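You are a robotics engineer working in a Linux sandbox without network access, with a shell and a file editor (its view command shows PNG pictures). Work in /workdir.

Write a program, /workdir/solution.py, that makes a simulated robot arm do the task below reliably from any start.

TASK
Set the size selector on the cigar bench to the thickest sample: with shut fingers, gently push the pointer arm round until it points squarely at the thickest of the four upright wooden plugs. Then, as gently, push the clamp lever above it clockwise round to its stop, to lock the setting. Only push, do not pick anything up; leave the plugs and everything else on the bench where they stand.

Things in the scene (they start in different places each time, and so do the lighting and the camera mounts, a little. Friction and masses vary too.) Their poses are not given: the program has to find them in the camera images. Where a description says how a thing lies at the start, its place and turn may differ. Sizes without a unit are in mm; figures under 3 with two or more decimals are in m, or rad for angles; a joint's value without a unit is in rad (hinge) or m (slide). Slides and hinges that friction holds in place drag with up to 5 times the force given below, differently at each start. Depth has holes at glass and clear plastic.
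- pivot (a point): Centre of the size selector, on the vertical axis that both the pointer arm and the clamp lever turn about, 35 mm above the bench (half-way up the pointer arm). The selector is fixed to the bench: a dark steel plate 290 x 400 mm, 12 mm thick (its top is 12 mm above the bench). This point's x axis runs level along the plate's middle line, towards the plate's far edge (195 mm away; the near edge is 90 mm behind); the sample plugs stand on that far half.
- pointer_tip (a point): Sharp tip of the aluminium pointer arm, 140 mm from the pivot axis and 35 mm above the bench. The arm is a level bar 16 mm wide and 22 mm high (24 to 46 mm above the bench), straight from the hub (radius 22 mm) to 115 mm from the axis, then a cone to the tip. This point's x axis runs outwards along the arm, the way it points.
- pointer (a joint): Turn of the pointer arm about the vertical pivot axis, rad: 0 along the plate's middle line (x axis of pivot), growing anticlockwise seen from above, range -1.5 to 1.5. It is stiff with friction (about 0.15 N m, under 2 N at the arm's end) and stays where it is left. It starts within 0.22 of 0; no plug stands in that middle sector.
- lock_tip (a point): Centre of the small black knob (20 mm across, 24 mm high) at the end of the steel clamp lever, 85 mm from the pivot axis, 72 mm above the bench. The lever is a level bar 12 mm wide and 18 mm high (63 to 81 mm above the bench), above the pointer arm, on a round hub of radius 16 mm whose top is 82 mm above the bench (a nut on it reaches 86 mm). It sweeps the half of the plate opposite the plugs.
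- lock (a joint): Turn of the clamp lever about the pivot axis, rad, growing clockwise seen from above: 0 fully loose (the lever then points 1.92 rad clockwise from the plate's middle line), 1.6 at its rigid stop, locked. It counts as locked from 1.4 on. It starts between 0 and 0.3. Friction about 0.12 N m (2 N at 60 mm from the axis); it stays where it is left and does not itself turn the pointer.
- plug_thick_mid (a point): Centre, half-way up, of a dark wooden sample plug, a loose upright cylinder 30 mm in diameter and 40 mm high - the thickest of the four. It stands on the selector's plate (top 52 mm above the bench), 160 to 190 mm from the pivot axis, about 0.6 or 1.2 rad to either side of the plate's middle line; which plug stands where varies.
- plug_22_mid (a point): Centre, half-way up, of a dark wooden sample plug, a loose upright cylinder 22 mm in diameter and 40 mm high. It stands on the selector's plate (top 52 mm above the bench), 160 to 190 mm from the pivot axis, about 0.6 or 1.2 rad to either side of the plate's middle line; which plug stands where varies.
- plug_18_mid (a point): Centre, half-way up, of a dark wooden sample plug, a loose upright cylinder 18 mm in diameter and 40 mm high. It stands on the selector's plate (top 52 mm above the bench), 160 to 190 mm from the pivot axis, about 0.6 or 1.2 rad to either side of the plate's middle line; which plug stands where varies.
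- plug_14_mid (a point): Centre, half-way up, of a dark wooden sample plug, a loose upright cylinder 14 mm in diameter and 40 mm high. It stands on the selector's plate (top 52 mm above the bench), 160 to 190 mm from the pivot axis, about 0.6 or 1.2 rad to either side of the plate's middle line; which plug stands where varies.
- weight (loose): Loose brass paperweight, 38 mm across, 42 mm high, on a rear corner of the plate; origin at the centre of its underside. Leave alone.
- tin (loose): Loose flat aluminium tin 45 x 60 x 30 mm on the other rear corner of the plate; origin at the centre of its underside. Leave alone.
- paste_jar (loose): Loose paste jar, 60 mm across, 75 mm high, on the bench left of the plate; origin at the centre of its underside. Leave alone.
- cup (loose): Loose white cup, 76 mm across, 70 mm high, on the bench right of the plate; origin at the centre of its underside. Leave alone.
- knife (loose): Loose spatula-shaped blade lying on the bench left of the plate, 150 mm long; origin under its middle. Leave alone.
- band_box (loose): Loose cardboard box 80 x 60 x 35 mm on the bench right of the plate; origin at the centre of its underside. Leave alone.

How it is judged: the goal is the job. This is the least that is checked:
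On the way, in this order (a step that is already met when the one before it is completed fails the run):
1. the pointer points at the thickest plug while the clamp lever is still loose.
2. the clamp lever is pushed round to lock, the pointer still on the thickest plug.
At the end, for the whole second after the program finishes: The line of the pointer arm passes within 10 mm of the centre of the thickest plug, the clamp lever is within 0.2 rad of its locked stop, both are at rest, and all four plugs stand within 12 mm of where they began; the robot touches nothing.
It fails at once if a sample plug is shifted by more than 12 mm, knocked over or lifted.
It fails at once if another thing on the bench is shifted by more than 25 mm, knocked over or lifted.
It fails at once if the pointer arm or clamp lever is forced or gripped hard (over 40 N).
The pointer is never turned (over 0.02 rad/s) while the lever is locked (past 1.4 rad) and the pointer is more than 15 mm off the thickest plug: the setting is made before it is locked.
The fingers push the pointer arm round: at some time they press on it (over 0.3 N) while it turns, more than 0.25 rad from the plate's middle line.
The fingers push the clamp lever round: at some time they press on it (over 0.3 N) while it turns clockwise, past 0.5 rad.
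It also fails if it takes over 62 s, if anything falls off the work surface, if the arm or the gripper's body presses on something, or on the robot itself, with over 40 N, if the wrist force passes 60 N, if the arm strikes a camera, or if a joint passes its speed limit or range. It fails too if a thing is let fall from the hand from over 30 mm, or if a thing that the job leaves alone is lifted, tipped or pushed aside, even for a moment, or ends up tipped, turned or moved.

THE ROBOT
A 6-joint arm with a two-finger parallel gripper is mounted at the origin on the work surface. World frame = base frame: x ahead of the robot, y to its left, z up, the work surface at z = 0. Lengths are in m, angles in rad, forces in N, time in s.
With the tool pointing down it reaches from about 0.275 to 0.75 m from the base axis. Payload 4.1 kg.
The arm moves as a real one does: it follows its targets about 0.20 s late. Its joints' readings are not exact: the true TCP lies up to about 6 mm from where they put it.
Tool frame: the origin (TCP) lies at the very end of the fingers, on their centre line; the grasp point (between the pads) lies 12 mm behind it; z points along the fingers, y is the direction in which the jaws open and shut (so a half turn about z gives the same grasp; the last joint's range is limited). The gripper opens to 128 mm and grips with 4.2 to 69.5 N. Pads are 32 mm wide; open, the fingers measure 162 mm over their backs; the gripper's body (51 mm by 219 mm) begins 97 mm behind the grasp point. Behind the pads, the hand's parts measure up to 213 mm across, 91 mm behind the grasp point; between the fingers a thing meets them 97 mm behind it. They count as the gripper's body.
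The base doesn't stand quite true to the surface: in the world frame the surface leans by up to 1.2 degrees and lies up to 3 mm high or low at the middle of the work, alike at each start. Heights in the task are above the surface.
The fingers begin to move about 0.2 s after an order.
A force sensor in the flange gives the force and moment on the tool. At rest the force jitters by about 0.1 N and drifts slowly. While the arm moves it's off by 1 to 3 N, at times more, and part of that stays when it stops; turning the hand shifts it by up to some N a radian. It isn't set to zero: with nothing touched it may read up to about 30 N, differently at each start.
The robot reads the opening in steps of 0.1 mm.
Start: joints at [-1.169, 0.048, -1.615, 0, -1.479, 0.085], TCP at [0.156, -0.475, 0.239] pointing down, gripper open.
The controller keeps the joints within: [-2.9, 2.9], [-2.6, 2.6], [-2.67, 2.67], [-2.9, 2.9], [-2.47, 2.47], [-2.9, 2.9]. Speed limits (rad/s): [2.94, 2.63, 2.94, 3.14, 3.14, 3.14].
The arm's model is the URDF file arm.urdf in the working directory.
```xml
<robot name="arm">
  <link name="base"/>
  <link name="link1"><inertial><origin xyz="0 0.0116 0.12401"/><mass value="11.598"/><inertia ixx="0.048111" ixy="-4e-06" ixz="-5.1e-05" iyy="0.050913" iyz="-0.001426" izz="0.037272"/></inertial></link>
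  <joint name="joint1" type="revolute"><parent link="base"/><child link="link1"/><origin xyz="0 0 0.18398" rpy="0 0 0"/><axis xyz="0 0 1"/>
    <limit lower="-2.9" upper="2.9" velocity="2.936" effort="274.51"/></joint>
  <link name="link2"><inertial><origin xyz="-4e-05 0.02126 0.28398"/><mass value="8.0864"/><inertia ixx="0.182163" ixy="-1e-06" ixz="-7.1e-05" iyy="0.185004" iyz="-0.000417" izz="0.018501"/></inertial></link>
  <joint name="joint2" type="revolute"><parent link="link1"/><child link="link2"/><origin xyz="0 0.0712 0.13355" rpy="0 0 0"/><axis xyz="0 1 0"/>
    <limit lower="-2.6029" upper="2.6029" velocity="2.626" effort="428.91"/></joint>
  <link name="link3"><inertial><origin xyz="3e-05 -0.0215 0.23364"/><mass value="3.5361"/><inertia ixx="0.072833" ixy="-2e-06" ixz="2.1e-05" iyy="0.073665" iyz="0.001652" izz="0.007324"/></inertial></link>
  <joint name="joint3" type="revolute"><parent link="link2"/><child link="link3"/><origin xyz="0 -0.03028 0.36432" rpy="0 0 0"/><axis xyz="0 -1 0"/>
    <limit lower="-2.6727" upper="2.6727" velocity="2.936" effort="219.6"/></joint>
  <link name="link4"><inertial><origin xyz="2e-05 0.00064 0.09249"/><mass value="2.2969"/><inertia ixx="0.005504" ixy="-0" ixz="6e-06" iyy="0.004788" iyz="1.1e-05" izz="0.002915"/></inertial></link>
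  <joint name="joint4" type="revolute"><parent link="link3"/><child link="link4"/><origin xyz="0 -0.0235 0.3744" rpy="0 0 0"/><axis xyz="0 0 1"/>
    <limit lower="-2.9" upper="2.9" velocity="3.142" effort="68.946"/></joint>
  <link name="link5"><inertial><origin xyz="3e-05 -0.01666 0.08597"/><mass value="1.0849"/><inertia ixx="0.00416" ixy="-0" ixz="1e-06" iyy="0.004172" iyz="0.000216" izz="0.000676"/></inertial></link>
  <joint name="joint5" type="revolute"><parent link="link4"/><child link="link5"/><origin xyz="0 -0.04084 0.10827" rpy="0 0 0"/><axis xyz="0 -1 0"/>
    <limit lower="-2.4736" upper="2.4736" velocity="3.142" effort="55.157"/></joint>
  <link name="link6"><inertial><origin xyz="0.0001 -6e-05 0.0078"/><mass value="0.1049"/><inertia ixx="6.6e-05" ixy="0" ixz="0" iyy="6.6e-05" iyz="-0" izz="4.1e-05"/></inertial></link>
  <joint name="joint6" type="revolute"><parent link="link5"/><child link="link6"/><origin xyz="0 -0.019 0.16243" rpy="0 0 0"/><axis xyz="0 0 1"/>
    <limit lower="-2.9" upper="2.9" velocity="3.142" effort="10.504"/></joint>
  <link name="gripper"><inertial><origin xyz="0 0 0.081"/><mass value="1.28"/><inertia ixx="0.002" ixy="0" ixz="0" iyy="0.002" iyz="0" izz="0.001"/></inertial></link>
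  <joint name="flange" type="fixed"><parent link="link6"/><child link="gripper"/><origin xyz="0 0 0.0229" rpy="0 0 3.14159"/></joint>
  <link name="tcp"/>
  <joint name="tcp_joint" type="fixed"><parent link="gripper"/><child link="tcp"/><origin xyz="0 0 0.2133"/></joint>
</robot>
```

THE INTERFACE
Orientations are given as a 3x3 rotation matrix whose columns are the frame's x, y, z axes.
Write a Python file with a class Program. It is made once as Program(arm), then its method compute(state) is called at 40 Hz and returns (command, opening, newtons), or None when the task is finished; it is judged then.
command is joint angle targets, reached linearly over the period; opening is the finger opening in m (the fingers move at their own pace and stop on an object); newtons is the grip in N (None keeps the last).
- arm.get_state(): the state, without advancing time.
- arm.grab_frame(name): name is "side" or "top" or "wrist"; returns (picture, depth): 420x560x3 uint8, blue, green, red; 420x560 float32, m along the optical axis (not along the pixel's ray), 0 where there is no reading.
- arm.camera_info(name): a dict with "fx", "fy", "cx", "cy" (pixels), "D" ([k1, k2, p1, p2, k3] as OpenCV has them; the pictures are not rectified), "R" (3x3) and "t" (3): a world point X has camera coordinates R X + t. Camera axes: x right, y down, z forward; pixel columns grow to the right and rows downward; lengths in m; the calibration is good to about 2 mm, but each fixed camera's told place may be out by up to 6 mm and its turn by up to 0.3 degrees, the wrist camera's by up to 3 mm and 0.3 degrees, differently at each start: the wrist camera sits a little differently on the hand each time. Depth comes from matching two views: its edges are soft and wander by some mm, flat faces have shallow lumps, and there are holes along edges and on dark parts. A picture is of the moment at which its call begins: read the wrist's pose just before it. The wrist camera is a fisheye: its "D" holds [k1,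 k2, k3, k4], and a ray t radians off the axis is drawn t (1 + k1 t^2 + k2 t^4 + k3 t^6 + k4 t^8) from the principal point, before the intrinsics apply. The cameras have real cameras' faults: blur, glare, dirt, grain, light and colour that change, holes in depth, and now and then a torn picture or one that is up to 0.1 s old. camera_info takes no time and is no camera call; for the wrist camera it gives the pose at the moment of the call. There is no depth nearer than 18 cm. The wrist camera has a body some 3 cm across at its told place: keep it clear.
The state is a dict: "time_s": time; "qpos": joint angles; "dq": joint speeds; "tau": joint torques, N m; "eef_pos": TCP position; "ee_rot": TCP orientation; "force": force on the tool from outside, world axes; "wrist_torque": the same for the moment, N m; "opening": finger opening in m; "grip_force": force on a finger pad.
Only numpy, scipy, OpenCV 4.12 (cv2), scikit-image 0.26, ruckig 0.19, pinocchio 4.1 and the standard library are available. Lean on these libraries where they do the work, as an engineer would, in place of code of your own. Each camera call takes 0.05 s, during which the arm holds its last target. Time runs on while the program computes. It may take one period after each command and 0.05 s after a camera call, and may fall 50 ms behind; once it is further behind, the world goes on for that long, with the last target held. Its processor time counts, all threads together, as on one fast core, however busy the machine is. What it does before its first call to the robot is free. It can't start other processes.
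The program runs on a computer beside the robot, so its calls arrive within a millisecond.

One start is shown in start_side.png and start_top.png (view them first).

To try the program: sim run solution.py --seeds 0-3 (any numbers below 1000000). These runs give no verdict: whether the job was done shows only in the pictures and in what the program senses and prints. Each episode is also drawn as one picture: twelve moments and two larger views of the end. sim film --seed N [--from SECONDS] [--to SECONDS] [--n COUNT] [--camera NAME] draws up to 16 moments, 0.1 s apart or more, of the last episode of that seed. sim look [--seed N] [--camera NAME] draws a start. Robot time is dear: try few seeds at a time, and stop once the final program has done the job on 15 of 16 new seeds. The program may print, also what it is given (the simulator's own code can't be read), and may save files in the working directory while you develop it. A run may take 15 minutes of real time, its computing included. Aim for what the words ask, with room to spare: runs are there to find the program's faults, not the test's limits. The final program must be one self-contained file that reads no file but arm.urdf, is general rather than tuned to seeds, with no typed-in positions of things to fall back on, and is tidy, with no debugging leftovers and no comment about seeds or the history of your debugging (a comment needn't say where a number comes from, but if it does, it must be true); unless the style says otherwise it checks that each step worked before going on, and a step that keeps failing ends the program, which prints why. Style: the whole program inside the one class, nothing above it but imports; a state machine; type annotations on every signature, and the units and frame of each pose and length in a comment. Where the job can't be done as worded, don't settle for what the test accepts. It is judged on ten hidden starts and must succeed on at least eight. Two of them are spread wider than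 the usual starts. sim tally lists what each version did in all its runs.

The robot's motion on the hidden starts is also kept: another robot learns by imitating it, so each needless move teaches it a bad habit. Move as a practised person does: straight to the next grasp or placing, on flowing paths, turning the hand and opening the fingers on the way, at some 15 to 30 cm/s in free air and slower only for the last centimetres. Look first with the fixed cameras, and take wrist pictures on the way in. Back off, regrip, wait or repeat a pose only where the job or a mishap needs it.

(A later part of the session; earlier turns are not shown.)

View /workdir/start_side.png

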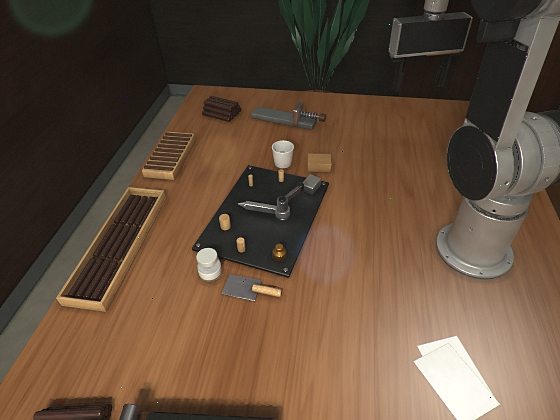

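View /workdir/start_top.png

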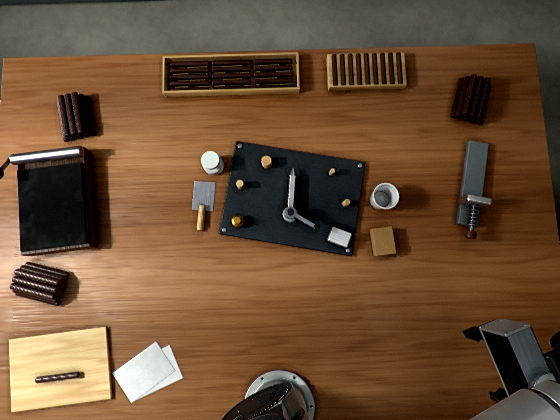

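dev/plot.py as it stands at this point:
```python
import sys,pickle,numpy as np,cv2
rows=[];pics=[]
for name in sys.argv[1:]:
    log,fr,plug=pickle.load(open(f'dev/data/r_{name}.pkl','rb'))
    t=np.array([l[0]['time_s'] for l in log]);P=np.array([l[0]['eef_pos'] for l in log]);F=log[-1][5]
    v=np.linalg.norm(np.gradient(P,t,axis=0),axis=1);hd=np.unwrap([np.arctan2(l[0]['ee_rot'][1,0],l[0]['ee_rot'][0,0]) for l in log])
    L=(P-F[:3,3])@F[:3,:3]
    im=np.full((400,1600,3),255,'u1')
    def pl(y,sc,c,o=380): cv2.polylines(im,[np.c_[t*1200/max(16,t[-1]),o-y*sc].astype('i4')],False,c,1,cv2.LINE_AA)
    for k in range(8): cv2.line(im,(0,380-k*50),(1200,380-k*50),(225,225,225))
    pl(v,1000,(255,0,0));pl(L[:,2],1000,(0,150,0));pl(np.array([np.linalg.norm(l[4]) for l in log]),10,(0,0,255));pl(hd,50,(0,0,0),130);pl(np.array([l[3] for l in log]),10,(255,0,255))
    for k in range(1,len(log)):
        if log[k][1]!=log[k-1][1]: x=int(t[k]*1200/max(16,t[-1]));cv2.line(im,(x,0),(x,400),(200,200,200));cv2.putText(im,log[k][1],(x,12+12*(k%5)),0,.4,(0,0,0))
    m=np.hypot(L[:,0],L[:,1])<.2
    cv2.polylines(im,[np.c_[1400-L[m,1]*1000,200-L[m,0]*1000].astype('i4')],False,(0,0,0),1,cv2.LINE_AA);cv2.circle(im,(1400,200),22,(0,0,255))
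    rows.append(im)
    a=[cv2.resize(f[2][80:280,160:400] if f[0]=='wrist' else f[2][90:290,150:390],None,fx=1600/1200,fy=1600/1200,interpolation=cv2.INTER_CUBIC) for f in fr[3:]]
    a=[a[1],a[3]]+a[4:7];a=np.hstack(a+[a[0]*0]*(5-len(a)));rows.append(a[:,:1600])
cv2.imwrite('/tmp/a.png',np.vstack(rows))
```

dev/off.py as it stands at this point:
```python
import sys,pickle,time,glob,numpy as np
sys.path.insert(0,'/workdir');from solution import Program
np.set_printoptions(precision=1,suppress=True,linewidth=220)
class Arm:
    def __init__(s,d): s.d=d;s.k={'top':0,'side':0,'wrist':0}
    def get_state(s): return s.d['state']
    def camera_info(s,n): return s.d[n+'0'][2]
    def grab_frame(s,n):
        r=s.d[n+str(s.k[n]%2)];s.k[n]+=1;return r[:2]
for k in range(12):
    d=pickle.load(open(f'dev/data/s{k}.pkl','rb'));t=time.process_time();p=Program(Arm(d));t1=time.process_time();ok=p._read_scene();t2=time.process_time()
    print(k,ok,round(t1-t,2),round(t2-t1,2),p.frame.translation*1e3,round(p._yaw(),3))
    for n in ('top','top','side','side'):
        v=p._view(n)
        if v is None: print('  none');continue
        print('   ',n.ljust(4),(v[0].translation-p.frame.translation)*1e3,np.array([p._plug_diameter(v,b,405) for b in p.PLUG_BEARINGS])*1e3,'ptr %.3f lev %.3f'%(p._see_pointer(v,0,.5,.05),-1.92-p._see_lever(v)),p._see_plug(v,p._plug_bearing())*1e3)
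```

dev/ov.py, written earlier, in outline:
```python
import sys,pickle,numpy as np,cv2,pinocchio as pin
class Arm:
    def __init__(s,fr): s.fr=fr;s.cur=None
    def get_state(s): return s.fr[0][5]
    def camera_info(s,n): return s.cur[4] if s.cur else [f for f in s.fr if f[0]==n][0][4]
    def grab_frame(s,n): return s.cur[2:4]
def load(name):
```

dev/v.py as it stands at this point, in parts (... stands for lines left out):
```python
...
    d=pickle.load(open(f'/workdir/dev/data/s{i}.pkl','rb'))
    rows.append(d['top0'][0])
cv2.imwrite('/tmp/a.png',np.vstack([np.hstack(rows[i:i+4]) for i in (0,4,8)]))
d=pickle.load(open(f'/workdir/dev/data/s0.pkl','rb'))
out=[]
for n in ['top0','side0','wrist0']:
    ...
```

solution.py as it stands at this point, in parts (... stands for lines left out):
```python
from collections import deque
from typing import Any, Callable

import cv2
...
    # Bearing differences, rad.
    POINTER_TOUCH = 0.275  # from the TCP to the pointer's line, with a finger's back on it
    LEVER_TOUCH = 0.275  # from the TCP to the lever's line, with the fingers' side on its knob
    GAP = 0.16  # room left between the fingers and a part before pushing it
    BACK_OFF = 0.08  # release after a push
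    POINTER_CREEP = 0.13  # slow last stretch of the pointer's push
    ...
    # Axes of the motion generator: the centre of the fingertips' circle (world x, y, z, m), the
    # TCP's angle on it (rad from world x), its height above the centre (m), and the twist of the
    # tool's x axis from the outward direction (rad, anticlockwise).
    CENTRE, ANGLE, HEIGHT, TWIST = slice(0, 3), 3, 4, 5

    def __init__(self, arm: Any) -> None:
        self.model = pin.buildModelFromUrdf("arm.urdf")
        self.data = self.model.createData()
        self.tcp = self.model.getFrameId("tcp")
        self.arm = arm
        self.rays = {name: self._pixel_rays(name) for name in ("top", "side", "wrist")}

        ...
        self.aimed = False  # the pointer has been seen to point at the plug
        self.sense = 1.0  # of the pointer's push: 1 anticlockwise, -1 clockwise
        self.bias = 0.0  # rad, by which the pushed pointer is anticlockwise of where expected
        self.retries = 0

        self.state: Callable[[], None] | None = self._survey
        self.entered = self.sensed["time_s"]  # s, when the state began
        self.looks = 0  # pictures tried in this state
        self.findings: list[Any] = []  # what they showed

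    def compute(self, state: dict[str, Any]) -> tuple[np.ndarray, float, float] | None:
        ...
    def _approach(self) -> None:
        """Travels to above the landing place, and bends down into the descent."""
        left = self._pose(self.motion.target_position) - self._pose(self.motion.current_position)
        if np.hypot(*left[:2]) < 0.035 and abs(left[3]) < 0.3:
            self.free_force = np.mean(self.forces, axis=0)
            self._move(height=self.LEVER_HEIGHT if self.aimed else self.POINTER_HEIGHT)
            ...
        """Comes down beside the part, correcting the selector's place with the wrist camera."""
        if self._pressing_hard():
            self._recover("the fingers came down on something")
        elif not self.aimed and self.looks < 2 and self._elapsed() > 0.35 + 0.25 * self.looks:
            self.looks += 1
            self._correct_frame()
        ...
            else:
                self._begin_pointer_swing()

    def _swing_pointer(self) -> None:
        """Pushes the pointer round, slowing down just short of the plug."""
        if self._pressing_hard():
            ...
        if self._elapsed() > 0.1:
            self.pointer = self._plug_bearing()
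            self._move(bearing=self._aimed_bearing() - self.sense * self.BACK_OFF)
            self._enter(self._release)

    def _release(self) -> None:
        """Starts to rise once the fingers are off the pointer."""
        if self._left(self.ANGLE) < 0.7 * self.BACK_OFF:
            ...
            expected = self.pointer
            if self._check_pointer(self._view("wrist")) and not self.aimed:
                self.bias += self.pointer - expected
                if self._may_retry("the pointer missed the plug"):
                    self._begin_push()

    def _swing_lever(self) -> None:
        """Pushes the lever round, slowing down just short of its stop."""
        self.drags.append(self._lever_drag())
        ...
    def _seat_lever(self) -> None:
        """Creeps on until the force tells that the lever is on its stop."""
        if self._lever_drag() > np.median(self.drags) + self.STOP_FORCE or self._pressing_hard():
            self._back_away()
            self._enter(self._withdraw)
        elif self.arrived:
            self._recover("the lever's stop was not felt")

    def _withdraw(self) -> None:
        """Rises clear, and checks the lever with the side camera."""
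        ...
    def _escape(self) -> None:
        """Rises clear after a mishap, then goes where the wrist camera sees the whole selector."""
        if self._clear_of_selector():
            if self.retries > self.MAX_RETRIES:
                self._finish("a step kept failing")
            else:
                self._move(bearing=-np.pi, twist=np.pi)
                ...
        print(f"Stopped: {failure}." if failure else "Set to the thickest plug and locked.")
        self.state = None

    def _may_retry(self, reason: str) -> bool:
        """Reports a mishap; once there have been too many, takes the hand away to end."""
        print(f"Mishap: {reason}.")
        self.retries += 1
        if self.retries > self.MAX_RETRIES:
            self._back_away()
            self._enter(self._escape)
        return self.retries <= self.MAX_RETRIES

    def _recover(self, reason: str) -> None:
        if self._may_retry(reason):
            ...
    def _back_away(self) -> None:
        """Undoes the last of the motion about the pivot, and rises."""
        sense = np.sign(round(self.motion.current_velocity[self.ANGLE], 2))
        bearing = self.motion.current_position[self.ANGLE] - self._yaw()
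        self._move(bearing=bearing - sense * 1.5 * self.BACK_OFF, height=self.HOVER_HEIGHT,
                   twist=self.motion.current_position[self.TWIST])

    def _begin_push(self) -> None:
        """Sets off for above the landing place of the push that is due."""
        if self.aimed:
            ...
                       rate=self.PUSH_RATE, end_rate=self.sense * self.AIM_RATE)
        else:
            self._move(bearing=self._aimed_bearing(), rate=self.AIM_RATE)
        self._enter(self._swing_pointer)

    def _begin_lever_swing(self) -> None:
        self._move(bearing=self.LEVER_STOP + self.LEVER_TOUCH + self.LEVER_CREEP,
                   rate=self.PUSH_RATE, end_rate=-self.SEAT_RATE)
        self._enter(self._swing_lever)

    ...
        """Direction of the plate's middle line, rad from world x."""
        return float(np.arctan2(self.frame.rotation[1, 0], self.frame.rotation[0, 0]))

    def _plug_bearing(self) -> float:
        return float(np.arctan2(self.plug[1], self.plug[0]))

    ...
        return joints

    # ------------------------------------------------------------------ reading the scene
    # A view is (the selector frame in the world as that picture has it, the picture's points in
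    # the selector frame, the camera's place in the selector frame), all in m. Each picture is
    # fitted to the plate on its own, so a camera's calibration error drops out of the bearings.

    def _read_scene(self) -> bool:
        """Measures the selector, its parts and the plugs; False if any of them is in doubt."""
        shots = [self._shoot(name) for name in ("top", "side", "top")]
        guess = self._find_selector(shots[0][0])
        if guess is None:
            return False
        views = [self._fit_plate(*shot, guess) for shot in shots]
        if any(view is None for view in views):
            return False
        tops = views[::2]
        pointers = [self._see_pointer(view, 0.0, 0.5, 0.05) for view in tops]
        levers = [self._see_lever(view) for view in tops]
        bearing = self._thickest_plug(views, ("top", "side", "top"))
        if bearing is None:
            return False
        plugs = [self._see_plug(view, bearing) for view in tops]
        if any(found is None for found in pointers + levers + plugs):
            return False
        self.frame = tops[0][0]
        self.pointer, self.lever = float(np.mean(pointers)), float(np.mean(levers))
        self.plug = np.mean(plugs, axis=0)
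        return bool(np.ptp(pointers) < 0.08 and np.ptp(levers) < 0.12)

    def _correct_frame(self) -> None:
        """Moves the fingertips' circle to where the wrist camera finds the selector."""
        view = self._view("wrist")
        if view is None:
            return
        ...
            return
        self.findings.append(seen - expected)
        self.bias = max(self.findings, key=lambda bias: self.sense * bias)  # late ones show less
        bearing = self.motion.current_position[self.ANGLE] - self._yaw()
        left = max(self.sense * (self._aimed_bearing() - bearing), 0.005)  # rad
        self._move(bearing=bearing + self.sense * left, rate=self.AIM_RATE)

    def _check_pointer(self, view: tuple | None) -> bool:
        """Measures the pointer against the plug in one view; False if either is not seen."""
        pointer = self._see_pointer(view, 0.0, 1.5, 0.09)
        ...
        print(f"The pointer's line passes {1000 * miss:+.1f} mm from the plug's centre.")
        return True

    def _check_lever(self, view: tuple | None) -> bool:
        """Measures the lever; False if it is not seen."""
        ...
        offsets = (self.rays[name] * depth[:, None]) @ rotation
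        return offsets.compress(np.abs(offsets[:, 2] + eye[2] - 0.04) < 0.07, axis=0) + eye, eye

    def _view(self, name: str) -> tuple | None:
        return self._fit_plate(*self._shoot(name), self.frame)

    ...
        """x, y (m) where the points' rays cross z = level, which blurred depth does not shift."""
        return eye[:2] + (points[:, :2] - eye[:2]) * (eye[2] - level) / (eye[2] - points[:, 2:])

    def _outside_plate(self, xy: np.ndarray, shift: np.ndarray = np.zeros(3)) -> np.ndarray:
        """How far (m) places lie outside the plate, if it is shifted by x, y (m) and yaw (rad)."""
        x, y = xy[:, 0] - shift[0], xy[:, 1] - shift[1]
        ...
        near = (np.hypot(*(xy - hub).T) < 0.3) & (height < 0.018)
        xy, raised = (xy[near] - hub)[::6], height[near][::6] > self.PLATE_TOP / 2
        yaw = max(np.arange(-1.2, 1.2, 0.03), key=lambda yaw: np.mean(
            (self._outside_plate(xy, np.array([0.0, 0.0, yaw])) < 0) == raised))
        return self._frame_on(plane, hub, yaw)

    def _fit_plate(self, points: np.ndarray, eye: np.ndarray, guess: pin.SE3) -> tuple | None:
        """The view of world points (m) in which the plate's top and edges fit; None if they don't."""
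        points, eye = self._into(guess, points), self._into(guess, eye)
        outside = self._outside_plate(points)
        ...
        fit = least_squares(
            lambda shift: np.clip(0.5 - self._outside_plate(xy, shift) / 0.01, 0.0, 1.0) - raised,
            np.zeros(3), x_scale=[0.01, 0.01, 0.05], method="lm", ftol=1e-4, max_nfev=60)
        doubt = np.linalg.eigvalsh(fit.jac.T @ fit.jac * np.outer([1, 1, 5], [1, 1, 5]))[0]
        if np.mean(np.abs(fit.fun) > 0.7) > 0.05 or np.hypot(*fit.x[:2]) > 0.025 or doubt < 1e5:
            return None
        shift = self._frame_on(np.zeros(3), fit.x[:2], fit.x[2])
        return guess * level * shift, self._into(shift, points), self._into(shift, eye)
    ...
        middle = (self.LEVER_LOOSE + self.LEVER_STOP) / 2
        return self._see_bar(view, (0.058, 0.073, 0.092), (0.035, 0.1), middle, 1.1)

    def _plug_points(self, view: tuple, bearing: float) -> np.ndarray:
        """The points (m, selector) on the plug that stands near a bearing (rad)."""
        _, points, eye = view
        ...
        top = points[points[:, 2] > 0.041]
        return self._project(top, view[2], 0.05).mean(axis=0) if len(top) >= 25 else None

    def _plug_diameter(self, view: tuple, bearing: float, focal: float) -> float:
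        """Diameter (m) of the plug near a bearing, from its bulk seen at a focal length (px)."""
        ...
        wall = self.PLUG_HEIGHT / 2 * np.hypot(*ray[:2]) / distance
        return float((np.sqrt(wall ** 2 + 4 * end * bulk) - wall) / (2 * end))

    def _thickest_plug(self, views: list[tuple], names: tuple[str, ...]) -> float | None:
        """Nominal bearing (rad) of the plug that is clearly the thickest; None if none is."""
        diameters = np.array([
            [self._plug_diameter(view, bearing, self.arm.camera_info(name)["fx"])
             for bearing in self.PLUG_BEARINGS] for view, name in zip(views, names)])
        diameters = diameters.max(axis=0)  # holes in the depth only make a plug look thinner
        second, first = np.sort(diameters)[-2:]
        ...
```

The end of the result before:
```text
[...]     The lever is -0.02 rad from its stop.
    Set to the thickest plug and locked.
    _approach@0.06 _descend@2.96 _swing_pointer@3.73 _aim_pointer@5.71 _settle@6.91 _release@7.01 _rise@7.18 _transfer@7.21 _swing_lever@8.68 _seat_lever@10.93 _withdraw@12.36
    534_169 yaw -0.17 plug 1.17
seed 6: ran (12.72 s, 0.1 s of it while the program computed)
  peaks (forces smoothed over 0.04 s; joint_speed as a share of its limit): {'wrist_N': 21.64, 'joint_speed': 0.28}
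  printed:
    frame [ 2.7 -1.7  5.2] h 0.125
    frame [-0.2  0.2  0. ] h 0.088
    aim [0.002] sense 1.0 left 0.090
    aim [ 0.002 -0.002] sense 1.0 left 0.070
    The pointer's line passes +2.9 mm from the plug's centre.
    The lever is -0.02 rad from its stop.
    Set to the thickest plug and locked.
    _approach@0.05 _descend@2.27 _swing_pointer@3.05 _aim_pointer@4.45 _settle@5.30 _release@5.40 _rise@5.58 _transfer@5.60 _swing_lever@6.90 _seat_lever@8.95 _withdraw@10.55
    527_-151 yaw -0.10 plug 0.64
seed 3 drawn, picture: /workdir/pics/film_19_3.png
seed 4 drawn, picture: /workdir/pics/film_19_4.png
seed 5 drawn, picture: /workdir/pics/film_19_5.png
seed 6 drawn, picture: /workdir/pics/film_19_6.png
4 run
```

```bash
cd /workdir; python dev/ov.py 480_-61 534_169 527_-151; cp /tmp/a.png /tmp/b.png; python dev/plot.py 480_-61 534_169 527_-151
```

View /tmp/a.png

View /tmp/b.png

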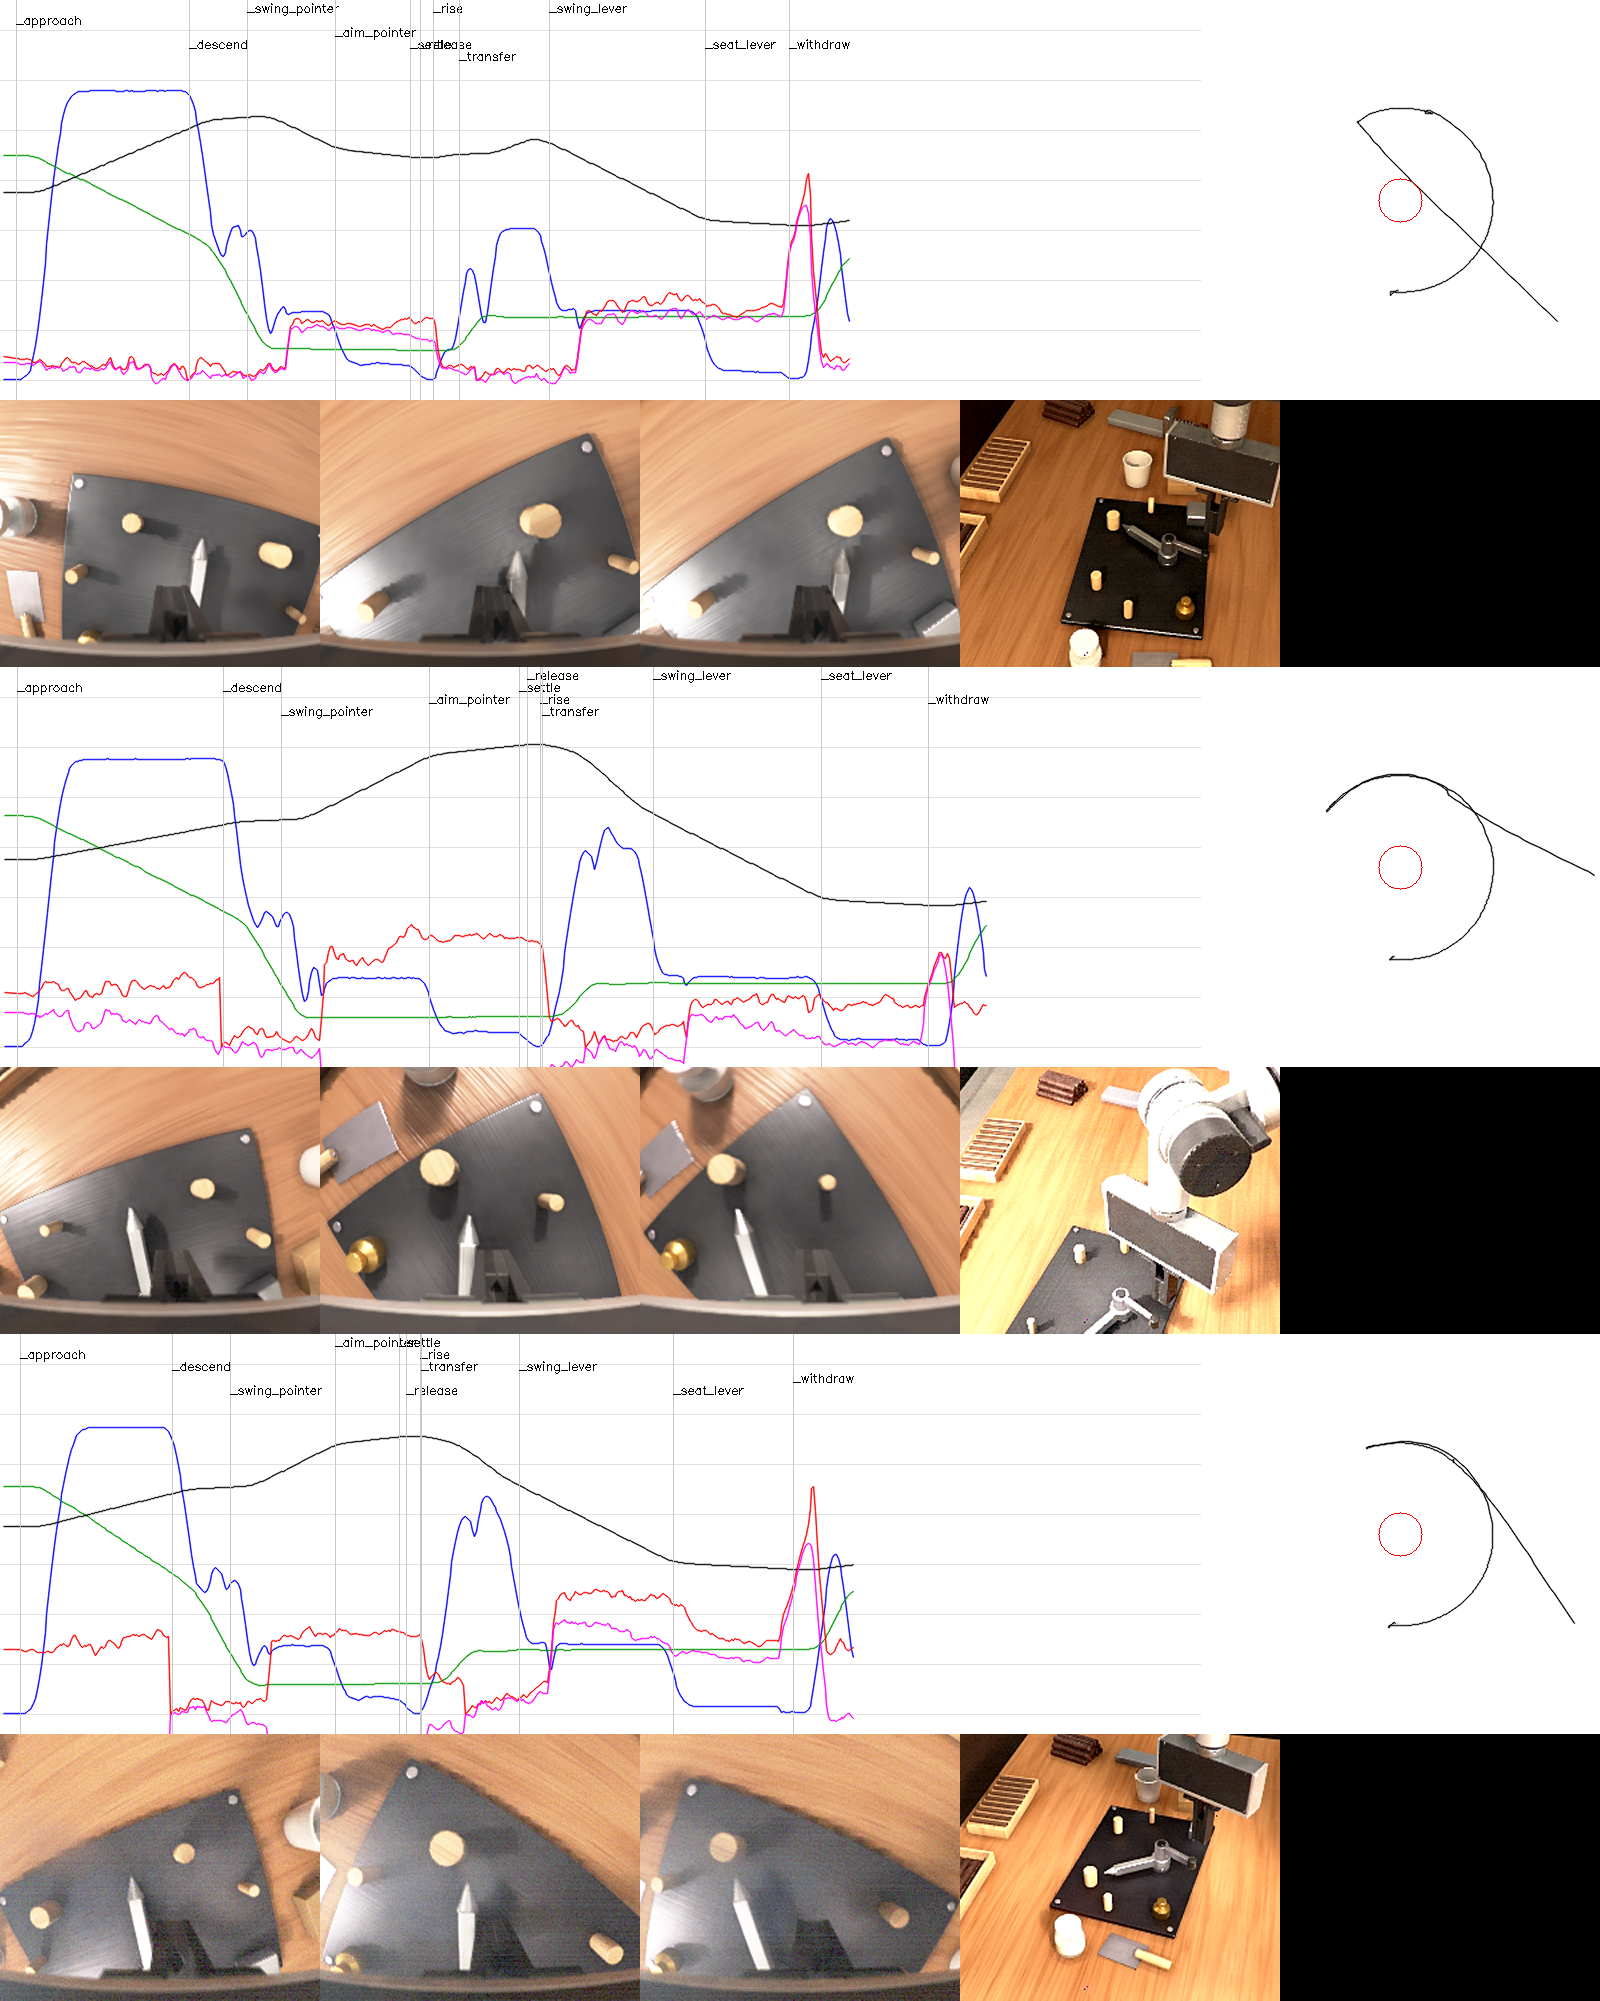

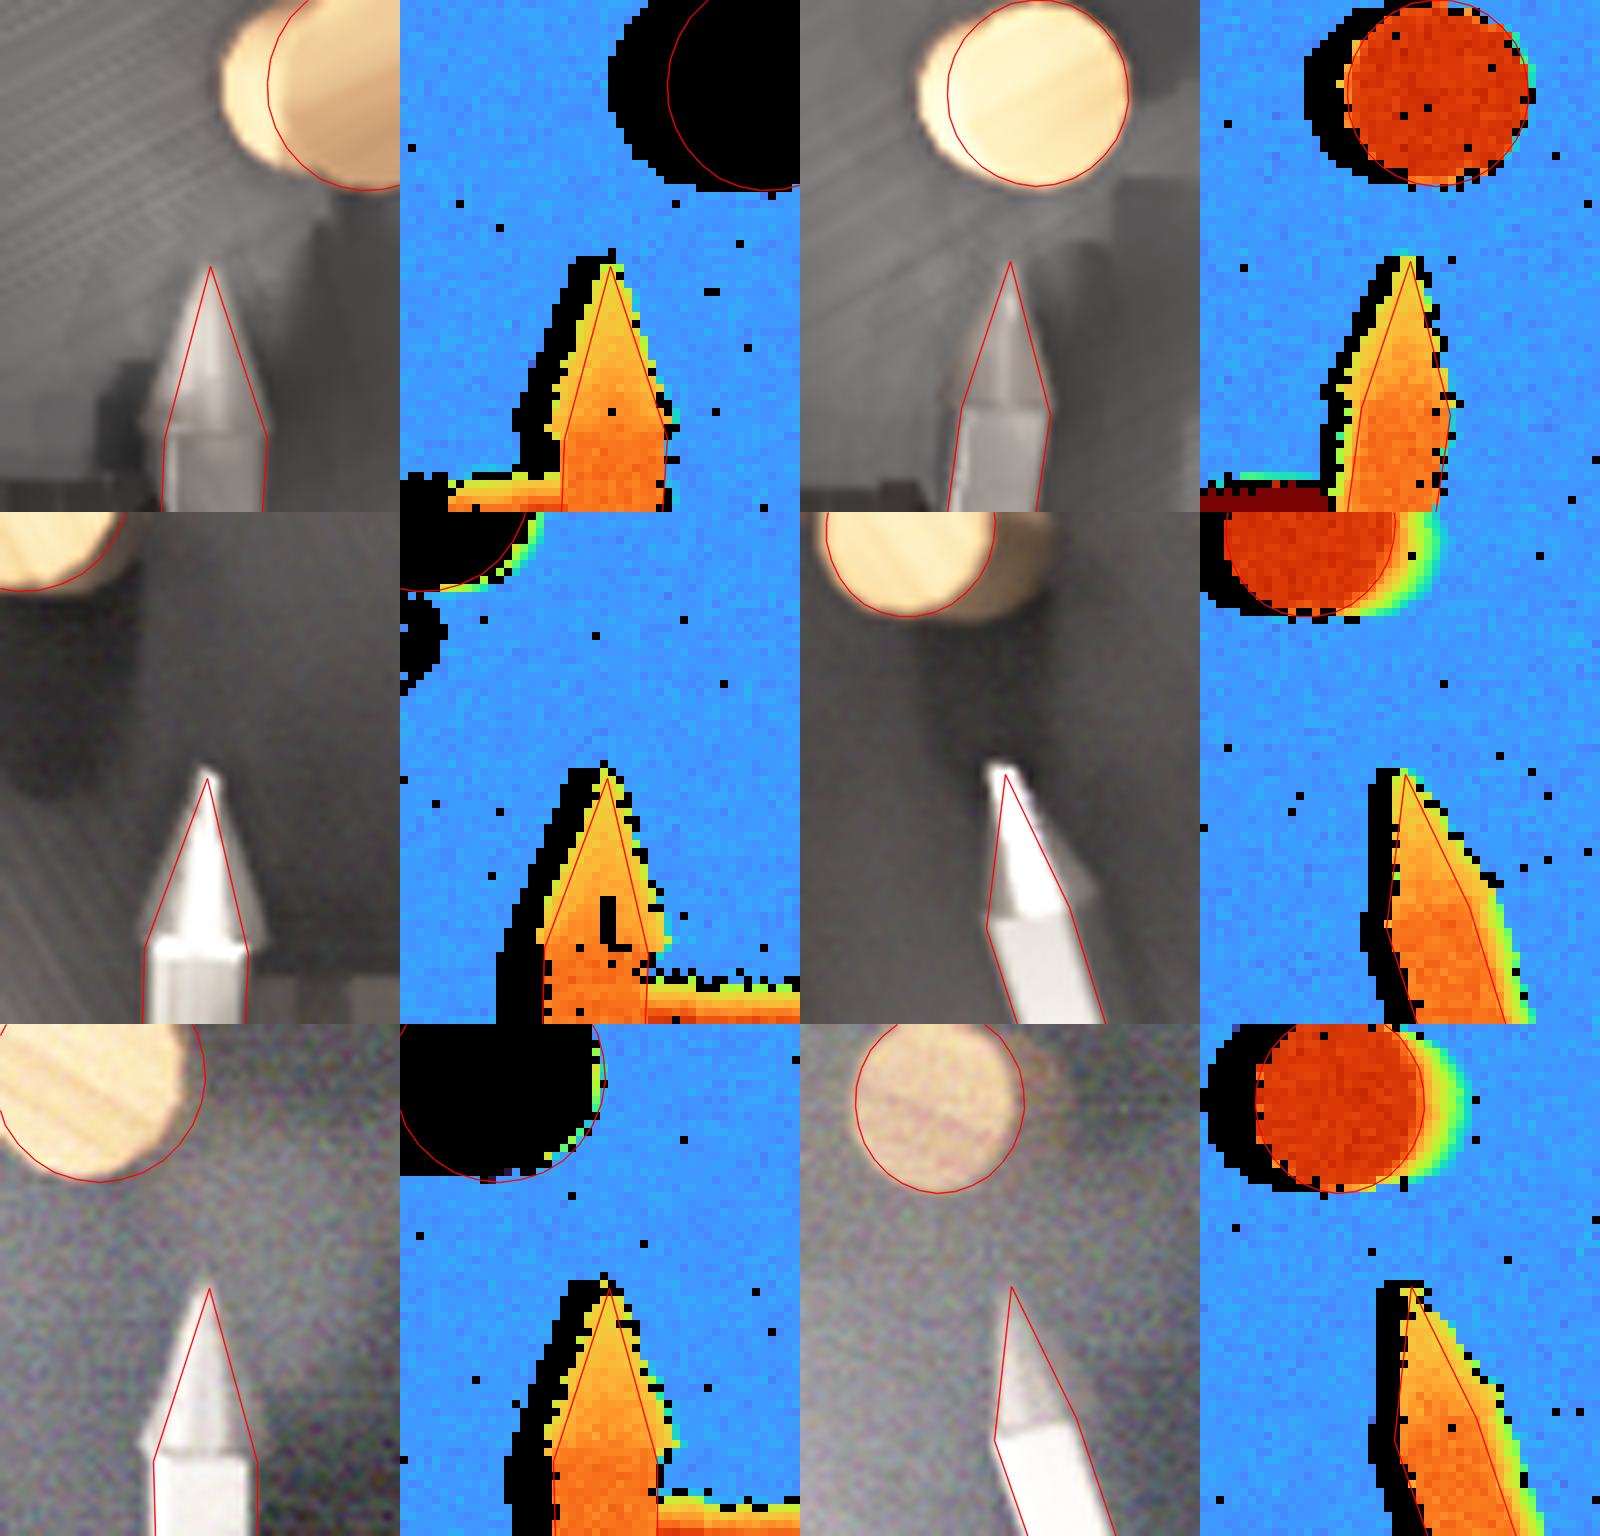

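```bash
cd /workdir; python - <<'E'
s=open('solution.py').read()
def rep(a,b,n=1):
    global s
    assert s.count(a)>=1,a
    s=s.replace(a,b)
rep("if np.hypot(*left[:2]) < 0.035 and","if np.linalg.norm(left[:3]) < 0.026 and")
rep("0.35 + 0.25 * self.looks","0.39 + 0.2 * self.looks")
rep("GAP = 0.16","GAP = 0.18")
rep("""            self._back_away()
            self._enter(self._withdraw)
        elif self.arrived:
            self._recover("the lever's stop was not felt")
""","""            self._move(bearing=self._bearing() + 1.5 * self.BACK_OFF)
            self._enter(self._release_lever)
        elif self.arrived:
            self._recover("the lever's stop was not felt")

    def _release_lever(self) -> None:
        \"\"\"Starts to rise once the fingers are off the lever.\"\"\"
        if self._left(self.ANGLE) < self.BACK_OFF:
            self._move(height=self.HOVER_HEIGHT)
            self._enter(self._withdraw)
""")
rep("self._enter(self._release)","self._enter(self._release_pointer)")
rep("def _release(self)","def _release_pointer(self)")
a=s.index("    def _may_retry(");b=s.index("    def _begin_push(")
s=s[:a]+'''    def _note_mishap(self, reason: str) -> None:
        print(f"Mishap: {reason}.")
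        self.mishaps.append(reason)

    def _recover(self, reason: str) -> None:
        """After a mishap, undoes the last of the motion about the pivot and rises."""
        self._note_mishap(reason)
        sense = np.sign(round(self.motion.current_velocity[self.ANGLE], 2))
        self._move(bearing=self._bearing() - sense * 1.5 * self.BACK_OFF, height=self.HOVER_HEIGHT,
                   twist=self.motion.current_position[self.TWIST])
        self._enter(self._escape)

'''+s[b:]
rep("""                if self._may_retry("the pointer missed the plug"):
                    self._begin_push()
""","""                if len(self.mishaps) < self.MAX_RETRIES:
                    self._note_mishap("the pointer missed the plug")
                    self._begin_push()
                else:
                    self._recover("the pointer missed the plug")
""")
rep("""            if self.retries > self.MAX_RETRIES:
                self._finish("a step kept failing")""","""            if len(self.mishaps) > self.MAX_RETRIES:
                self._finish(f"{self.mishaps[-1]}, and the retries are used up")""")
rep("        self.retries = 0\n","        self.mishaps: list[str] = []\n")
rep("""    def _plug_bearing(self)""",'''    def _bearing(self) -> float:
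        """The bearing (rad) of the TCP's latest target."""
        return self.motion.current_position[self.ANGLE] - self._yaw()

    def _plug_bearing(self)''')
rep("""        bearing = self.motion.current_position[self.ANGLE] - self._yaw()
        left = max(self.sense * (self._aimed_bearing() - bearing), 0.005)  # rad
        self._move(bearing=bearing + self.sense * left, rate=self.AIM_RATE)""","""        left = max(self.sense * (self._aimed_bearing() - self._bearing()), 0.005)  # rad
        self._move(bearing=self._bearing() + self.sense * left, rate=self.AIM_RATE)""")
a=s.index("    # A view is (");b=s.index("    def _correct_frame(")
s=s[:a]+'''
    def _read_scene(self) -> bool:
        """Measures the selector, its parts and the plugs; False if any of them is in doubt."""
        names = ("top", "top", "side")
        shots = [self._shoot(name) for name in names]
        guesses = (self._find_selector(points) for points, _ in shots)
        guess = next((guess for guess in guesses if guess is not None), None)
        if guess is None:
            return False
        fitted = [(name, self._fit_plate(*shot, guess)) for name, shot in zip(names, shots)]
        fitted = [(name, view) for name, view in fitted if view is not None]
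        bearing = self._thickest_plug(fitted) if fitted else None
        if bearing is None:
            return False
        readings = [[self._see_pointer(view, 0.0, 0.5, 0.05) for _, view in fitted],
                    [self._see_lever(view) for _, view in fitted],
                    [self._see_plug(view, bearing) for _, view in fitted]]
        readings = [[value for value in values if value is not None] for values in readings]
        if not all(readings):
            return False
        self.frame = fitted[0][1][0]
        self.pointer, self.lever = np.median(readings[0]), np.median(readings[1])
        self.plug = np.mean(readings[2][:2], axis=0)  # the views from above are the more exact
        return True

'''+s[b:]
rep("def _thickest_plug(self, views: list[tuple], names: tuple[str, ...])","def _thickest_plug(self, views: list[tuple[str, View]])")
rep("for view, name in zip(views, names)])","for name, view in views])")
rep("view: tuple | None","view: View | None");rep("view: tuple,","view: View,");rep("-> tuple | None","-> View | None")
rep("""TWIST = slice(0, 3), 3, 4, 5
""","""TWIST = slice(0, 3), 3, 4, 5

    # A picture fitted to the plate: the selector frame in the world as that picture has it, then
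    # its points and the camera's place in that frame, m. As each picture is fitted on its own,
    # the camera's calibration error drops out of the bearings measured in it.
    View = tuple[pin.SE3, np.ndarray, np.ndarray]
""")
rep("""        doubt = np.linalg.eigvalsh(fit.jac.T @ fit.jac * np.outer([1, 1, 5], [1, 1, 5]))[0]
        if np.mean(np.abs(fit.fun) > 0.7) > 0.05 or np.hypot(*fit.x[:2]) > 0.025 or doubt < 1e5:
""","""        misfits = np.mean(np.abs(fit.fun) > 0.7)
        firmness = np.linalg.eigvalsh(fit.jac[:, :2].T @ fit.jac[:, :2])[0]  # low without a corner
        if misfits > 0.05 or firmness < 1e5 or np.hypot(*fit.x[:2]) > 0.03:
""")
rep('''"""The view of world points (m) in which the plate's top and edges fit; None if they don't."""''','''"""Fits the plate's top and edges to a shot (m, world); None if they don't fit."""''')
rep("def _outside_plate(self, xy: np.ndarray, shift: np.ndarray = np.zeros(3))","def _outside_plate(self, xy: np.ndarray, shift: Sequence[float] = (0, 0, 0))")
rep("self._outside_plate(xy, np.array([0.0, 0.0, yaw]))","self._outside_plate(xy, (0, 0, yaw))")
rep("import Any, Callable","import Any, Callable, Sequence")
rep("self.findings: list[Any] = []  # what they showed","self.findings: list[float] = []  # what they showed")
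open('solution.py','w').write(s)
E
awk 'length>100{print FILENAME":"NR}' solution.py
OMP_NUM_THREADS=1 python dev/off.py | grep -v "^   "
cat > dev/fz.py <<'E'
import sys,glob,time;sys.path.insert(0,'dev')
from ov import *
import solution
rng=np.random.default_rng(0);ls=solution.least_squares;stat=[]
def spy(*a,**k):
    f=ls(*a,**k);stat.append((np.mean(abs(f.fun)>.7),np.linalg.eigvalsh(f.jac[:,:2].T@f.jac[:,:2])[0],f.nfev));return f
solution.least_squares=spy
for fn in sorted(glob.glob('dev/data/r_*'))[:int(sys.argv[1])]:
    log,fr,a,p=load(fn[11:-4]);F=p.frame.copy();out=[]
    for f in fr[2:]:
        a.cur=f;p.frame=F;t=time.process_time();v=p._view(f[0]);t=time.process_time()-t;st=stat[-1];bad=0;e=0
        if v is None: out.append(f[1]+' NONE'+str(st));continue
        for k in range(8):
            an=rng.uniform(0,6.3);p.frame=v[0]*pin.SE3(pin.rpy.rpyToMatrix(0,0,rng.normal()*.015),np.array([.018*np.cos(an),.018*np.sin(an),rng.uniform(-.014,.014)]))
            w=p._view(f[0])
            if w is None: bad+=1
            else: e=max(e,np.linalg.norm(w[0].translation-v[0].translation))
        out.append(f'{f[0][0]}{f[1][:4]} {t*1e3:.0f}ms m{st[0]:.3f} f{st[1]/1e5:.0f} bad{bad} e{e*1e3:.1f}')
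    print(' | '.join(out))
E
OMP_NUM_THREADS=1 python dev/fz.py 6
cat > dev/kin.py <<'E'
import sys,io,contextlib,numpy as np,pinocchio as pin,pickle
sys.path.insert(0,'/workdir');from solution import Program
d=pickle.load(open('dev/data/s0.pkl','rb'));rng=np.random.default_rng(1)
class Arm:
    def get_state(s): return s.st
class P(Program):
    def _pixel_rays(s,n): return None
    def _read_scene(s):
        s.frame=pin.SE3(pin.rpy.rpyToMatrix(0,0,rng.uniform(-.65,.65)),np.array([rng.uniform(.40,.62),rng.uniform(-.27,.27),0]));s.true=s.frame.translation+rng.uniform(-.008,.008,3)
        s.pointer=rng.uniform(-.3,.3);s.lever=-1.92-rng.uniform(0,.35);b=rng.choice(s.PLUG_BEARINGS)+rng.uniform(-.08,.08);s.plug=.175*np.array([np.cos(b),np.sin(b)]);return True
    def _view(s,n):
        s.arm.st=dict(s.arm.st,time_s=s.arm.st['time_s']+.05);return (pin.SE3(s.frame.rotation,s.true+rng.normal(size=3)*.0003),None,None)
    def _see_pointer(s,v,m,sp,n): return m+rng.normal()*.03 if sp<1 else s._plug_bearing()+rng.normal()*.012
    def _see_plug(s,v,b): return s.plug
    def _see_lever(s,v): return -3.52
    def _lever_drag(s): return 10*(s._bearing()<-3.52+.275-.02)
mx=np.zeros(6);lo=np.zeros(6);hi=np.zeros(6)-9;T=[];err=0;res={};clear=9;back=0
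for k in range(600):
    a=Arm();a.st=dict(d['state']);p=P(a);hist=[(0,a.st['qpos'])];o=io.StringIO()
    with contextlib.redirect_stdout(o):
      try:
        while a.st['time_s']<60:
            r=p.compute(a.st)
            if r is None: break
            t=a.st['time_s']+.025;hist.append((t,r[0]));q=hist[max(0,len(hist)-8)][1]
            pin.framesForwardKinematics(p.model,p.data,r[0]);err=max(err,np.linalg.norm(p.data.oMf[p.tcp].translation-p._pose(p.motion.current_position)[:3]))
            if p.state.__name__=='_transfer' and not p.mishaps: clear=min(clear,p._bearing()-p.lever-.275)
            if p.state.__name__=='_swing_lever': back=max(back,p.motion.current_velocity[3])
            if p.state.__name__=='_swing_pointer' and p._elapsed()>.1: back=max(back,-p.sense*p.motion.current_velocity[3])
            pin.framesForwardKinematics(p.model,p.data,q);a.st=dict(a.st,time_s=t,eef_pos=p.data.oMf[p.tcp].translation.copy())
      except Exception as e: print('EXC',str(e)[:80])
    t=np.array([h[0] for h in hist]);Q=np.array([h[1] for h in hist]);mx=np.maximum(mx,abs(np.diff(Q,axis=0)/np.diff(t)[:,None]).max(0));lo=np.minimum(lo,Q.min(0));hi=np.maximum(hi,Q.max(0));T.append(t[-1])
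    l=o.getvalue().strip().split('\n')[-1];res[l]=res.get(l,0)+1
print(res,mx.round(2),lo.round(2),hi.round(2),np.percentile(T,[0,50,100]),err,clear,back)
E
OMP_NUM_THREADS=1 python dev/kin.py
```

```text
solution.py:685
0 True 0.12 0.15 [ 485.6 -153.2    5.4] -0.391
1 True 0.13 0.15 [480.5 -62.1   4.3] 0.067
2 True 0.14 0.11 [544.3  61.1  -3.9] -0.339
3 True 0.11 0.11 [ 501.1 -112.1    4.2] -0.323
4 True 0.1 0.14 [462.9 169.2  -4.1] 0.355
5 True 0.1 0.14 [534.1 170.   -8. ] -0.176
6 True 0.12 0.15 [ 527.5 -150.4    1.5] -0.1
7 True 0.13 0.14 [534.3  15.3   0.8] -0.218
8 True 0.13 0.14 [470.5  80.6   1.7] 0.228
9 True 0.13 0.14 [507.3  14.5   0.4] 0.223
10 True 0.13 0.16 [523.8 -45.8  -0.4] -0.371
11 True 0.11 0.13 [ 481.  -120.    -1.8] -0.274
t_sur 41ms m0.004 f68 bad0 e0.5 | w_des 18ms m0.003 f72 bad0 e0.2 | w_des 18ms m0.004 f69 bad0 e0.2 | w_aim 22ms m0.000 f105 bad0 e0.1 | w_aim 25ms m0.000 f104 bad0 e0.1 | w_tra 25ms m0.000 f99 bad0 e0.2 | s_wit 29ms m0.003 f69 bad0 e0.3
t_sur 38ms m0.007 f61 bad0 e0.5 | w_des 24ms m0.000 f74 bad0 e0.2 | w_des 15ms m0.001 f71 bad0 e0.2 | w_aim 23ms m0.000 f84 bad0 e0.4 | w_aim 17ms m0.000 f83 bad0 e0.2 | w_tra 23ms m0.000 f82 bad0 e0.1 | s_wit 26ms m0.009 f39 bad0 e0.5
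t_sur 33ms m0.006 f63 bad0 e0.5 | w_des 14ms m0.000 f72 bad0 e0.2 | w_des 16ms m0.000 f71 bad0 e0.1 | w_aim 16ms m0.000 f86 bad0 e0.2 | w_aim 19ms m0.000 f86 bad0 e0.2 | w_tra 20ms m0.000 f86 bad0 e0.1 | s_wit 17ms m0.004 f29 bad0 e0.7
t_sur 40ms m0.004 f63 bad0 e0.6 | w_des 22ms m0.001 f74 bad0 e0.2 | w_des 22ms m0.001 f82 bad0 e0.1 | w_aim 24ms m0.000 f76 bad0 e0.1 | w_aim 25ms m0.000 f76 bad0 e0.1 | w_tra 26ms m0.001 f79 bad0 e0.1 | s_wit 32ms m0.006 f35 bad0 e0.7
t_sur 38ms m0.007 f57 bad0 e0.6 | w_des 24ms m0.001 f65 bad0 e0.1 | w_des 22ms m0.001 f73 bad0 e0.2 | w_aim 28ms m0.000 f108 bad0 e0.1 | w_aim 22ms m0.000 f111 bad0 e0.2 | w_tra 24ms m0.000 f83 bad0 e0.1 | s_wit 30ms m0.001 f53 bad0 e0.6
t_sur 37ms m0.006 f59 bad0 e0.6 | w_des 25ms m0.002 f65 bad0 e0.2 | w_des 23ms m0.001 f67 bad0 e0.2 | w_aim 18ms m0.001 f106 bad0 e0.2 | w_aim 22ms m0.001 f104 bad0 e0.1 | w_tra 21ms m0.001 f103 bad0 e0.2 | s_wit 29ms m0.001 f40 bad0 e0.4
{'Set to the thickest plug and locked.': 600} [0.91 0.71 0.96 0.   0.41 1.83] [-1.17 -0.47 -2.35 -0.   -1.48 -2.02] [ 0.79  0.92 -0.86  0.   -1.01  2.8 ] [ 9.625 11.55  17.175] 3.80444112987713e-14 0.1613527432625349 0
```

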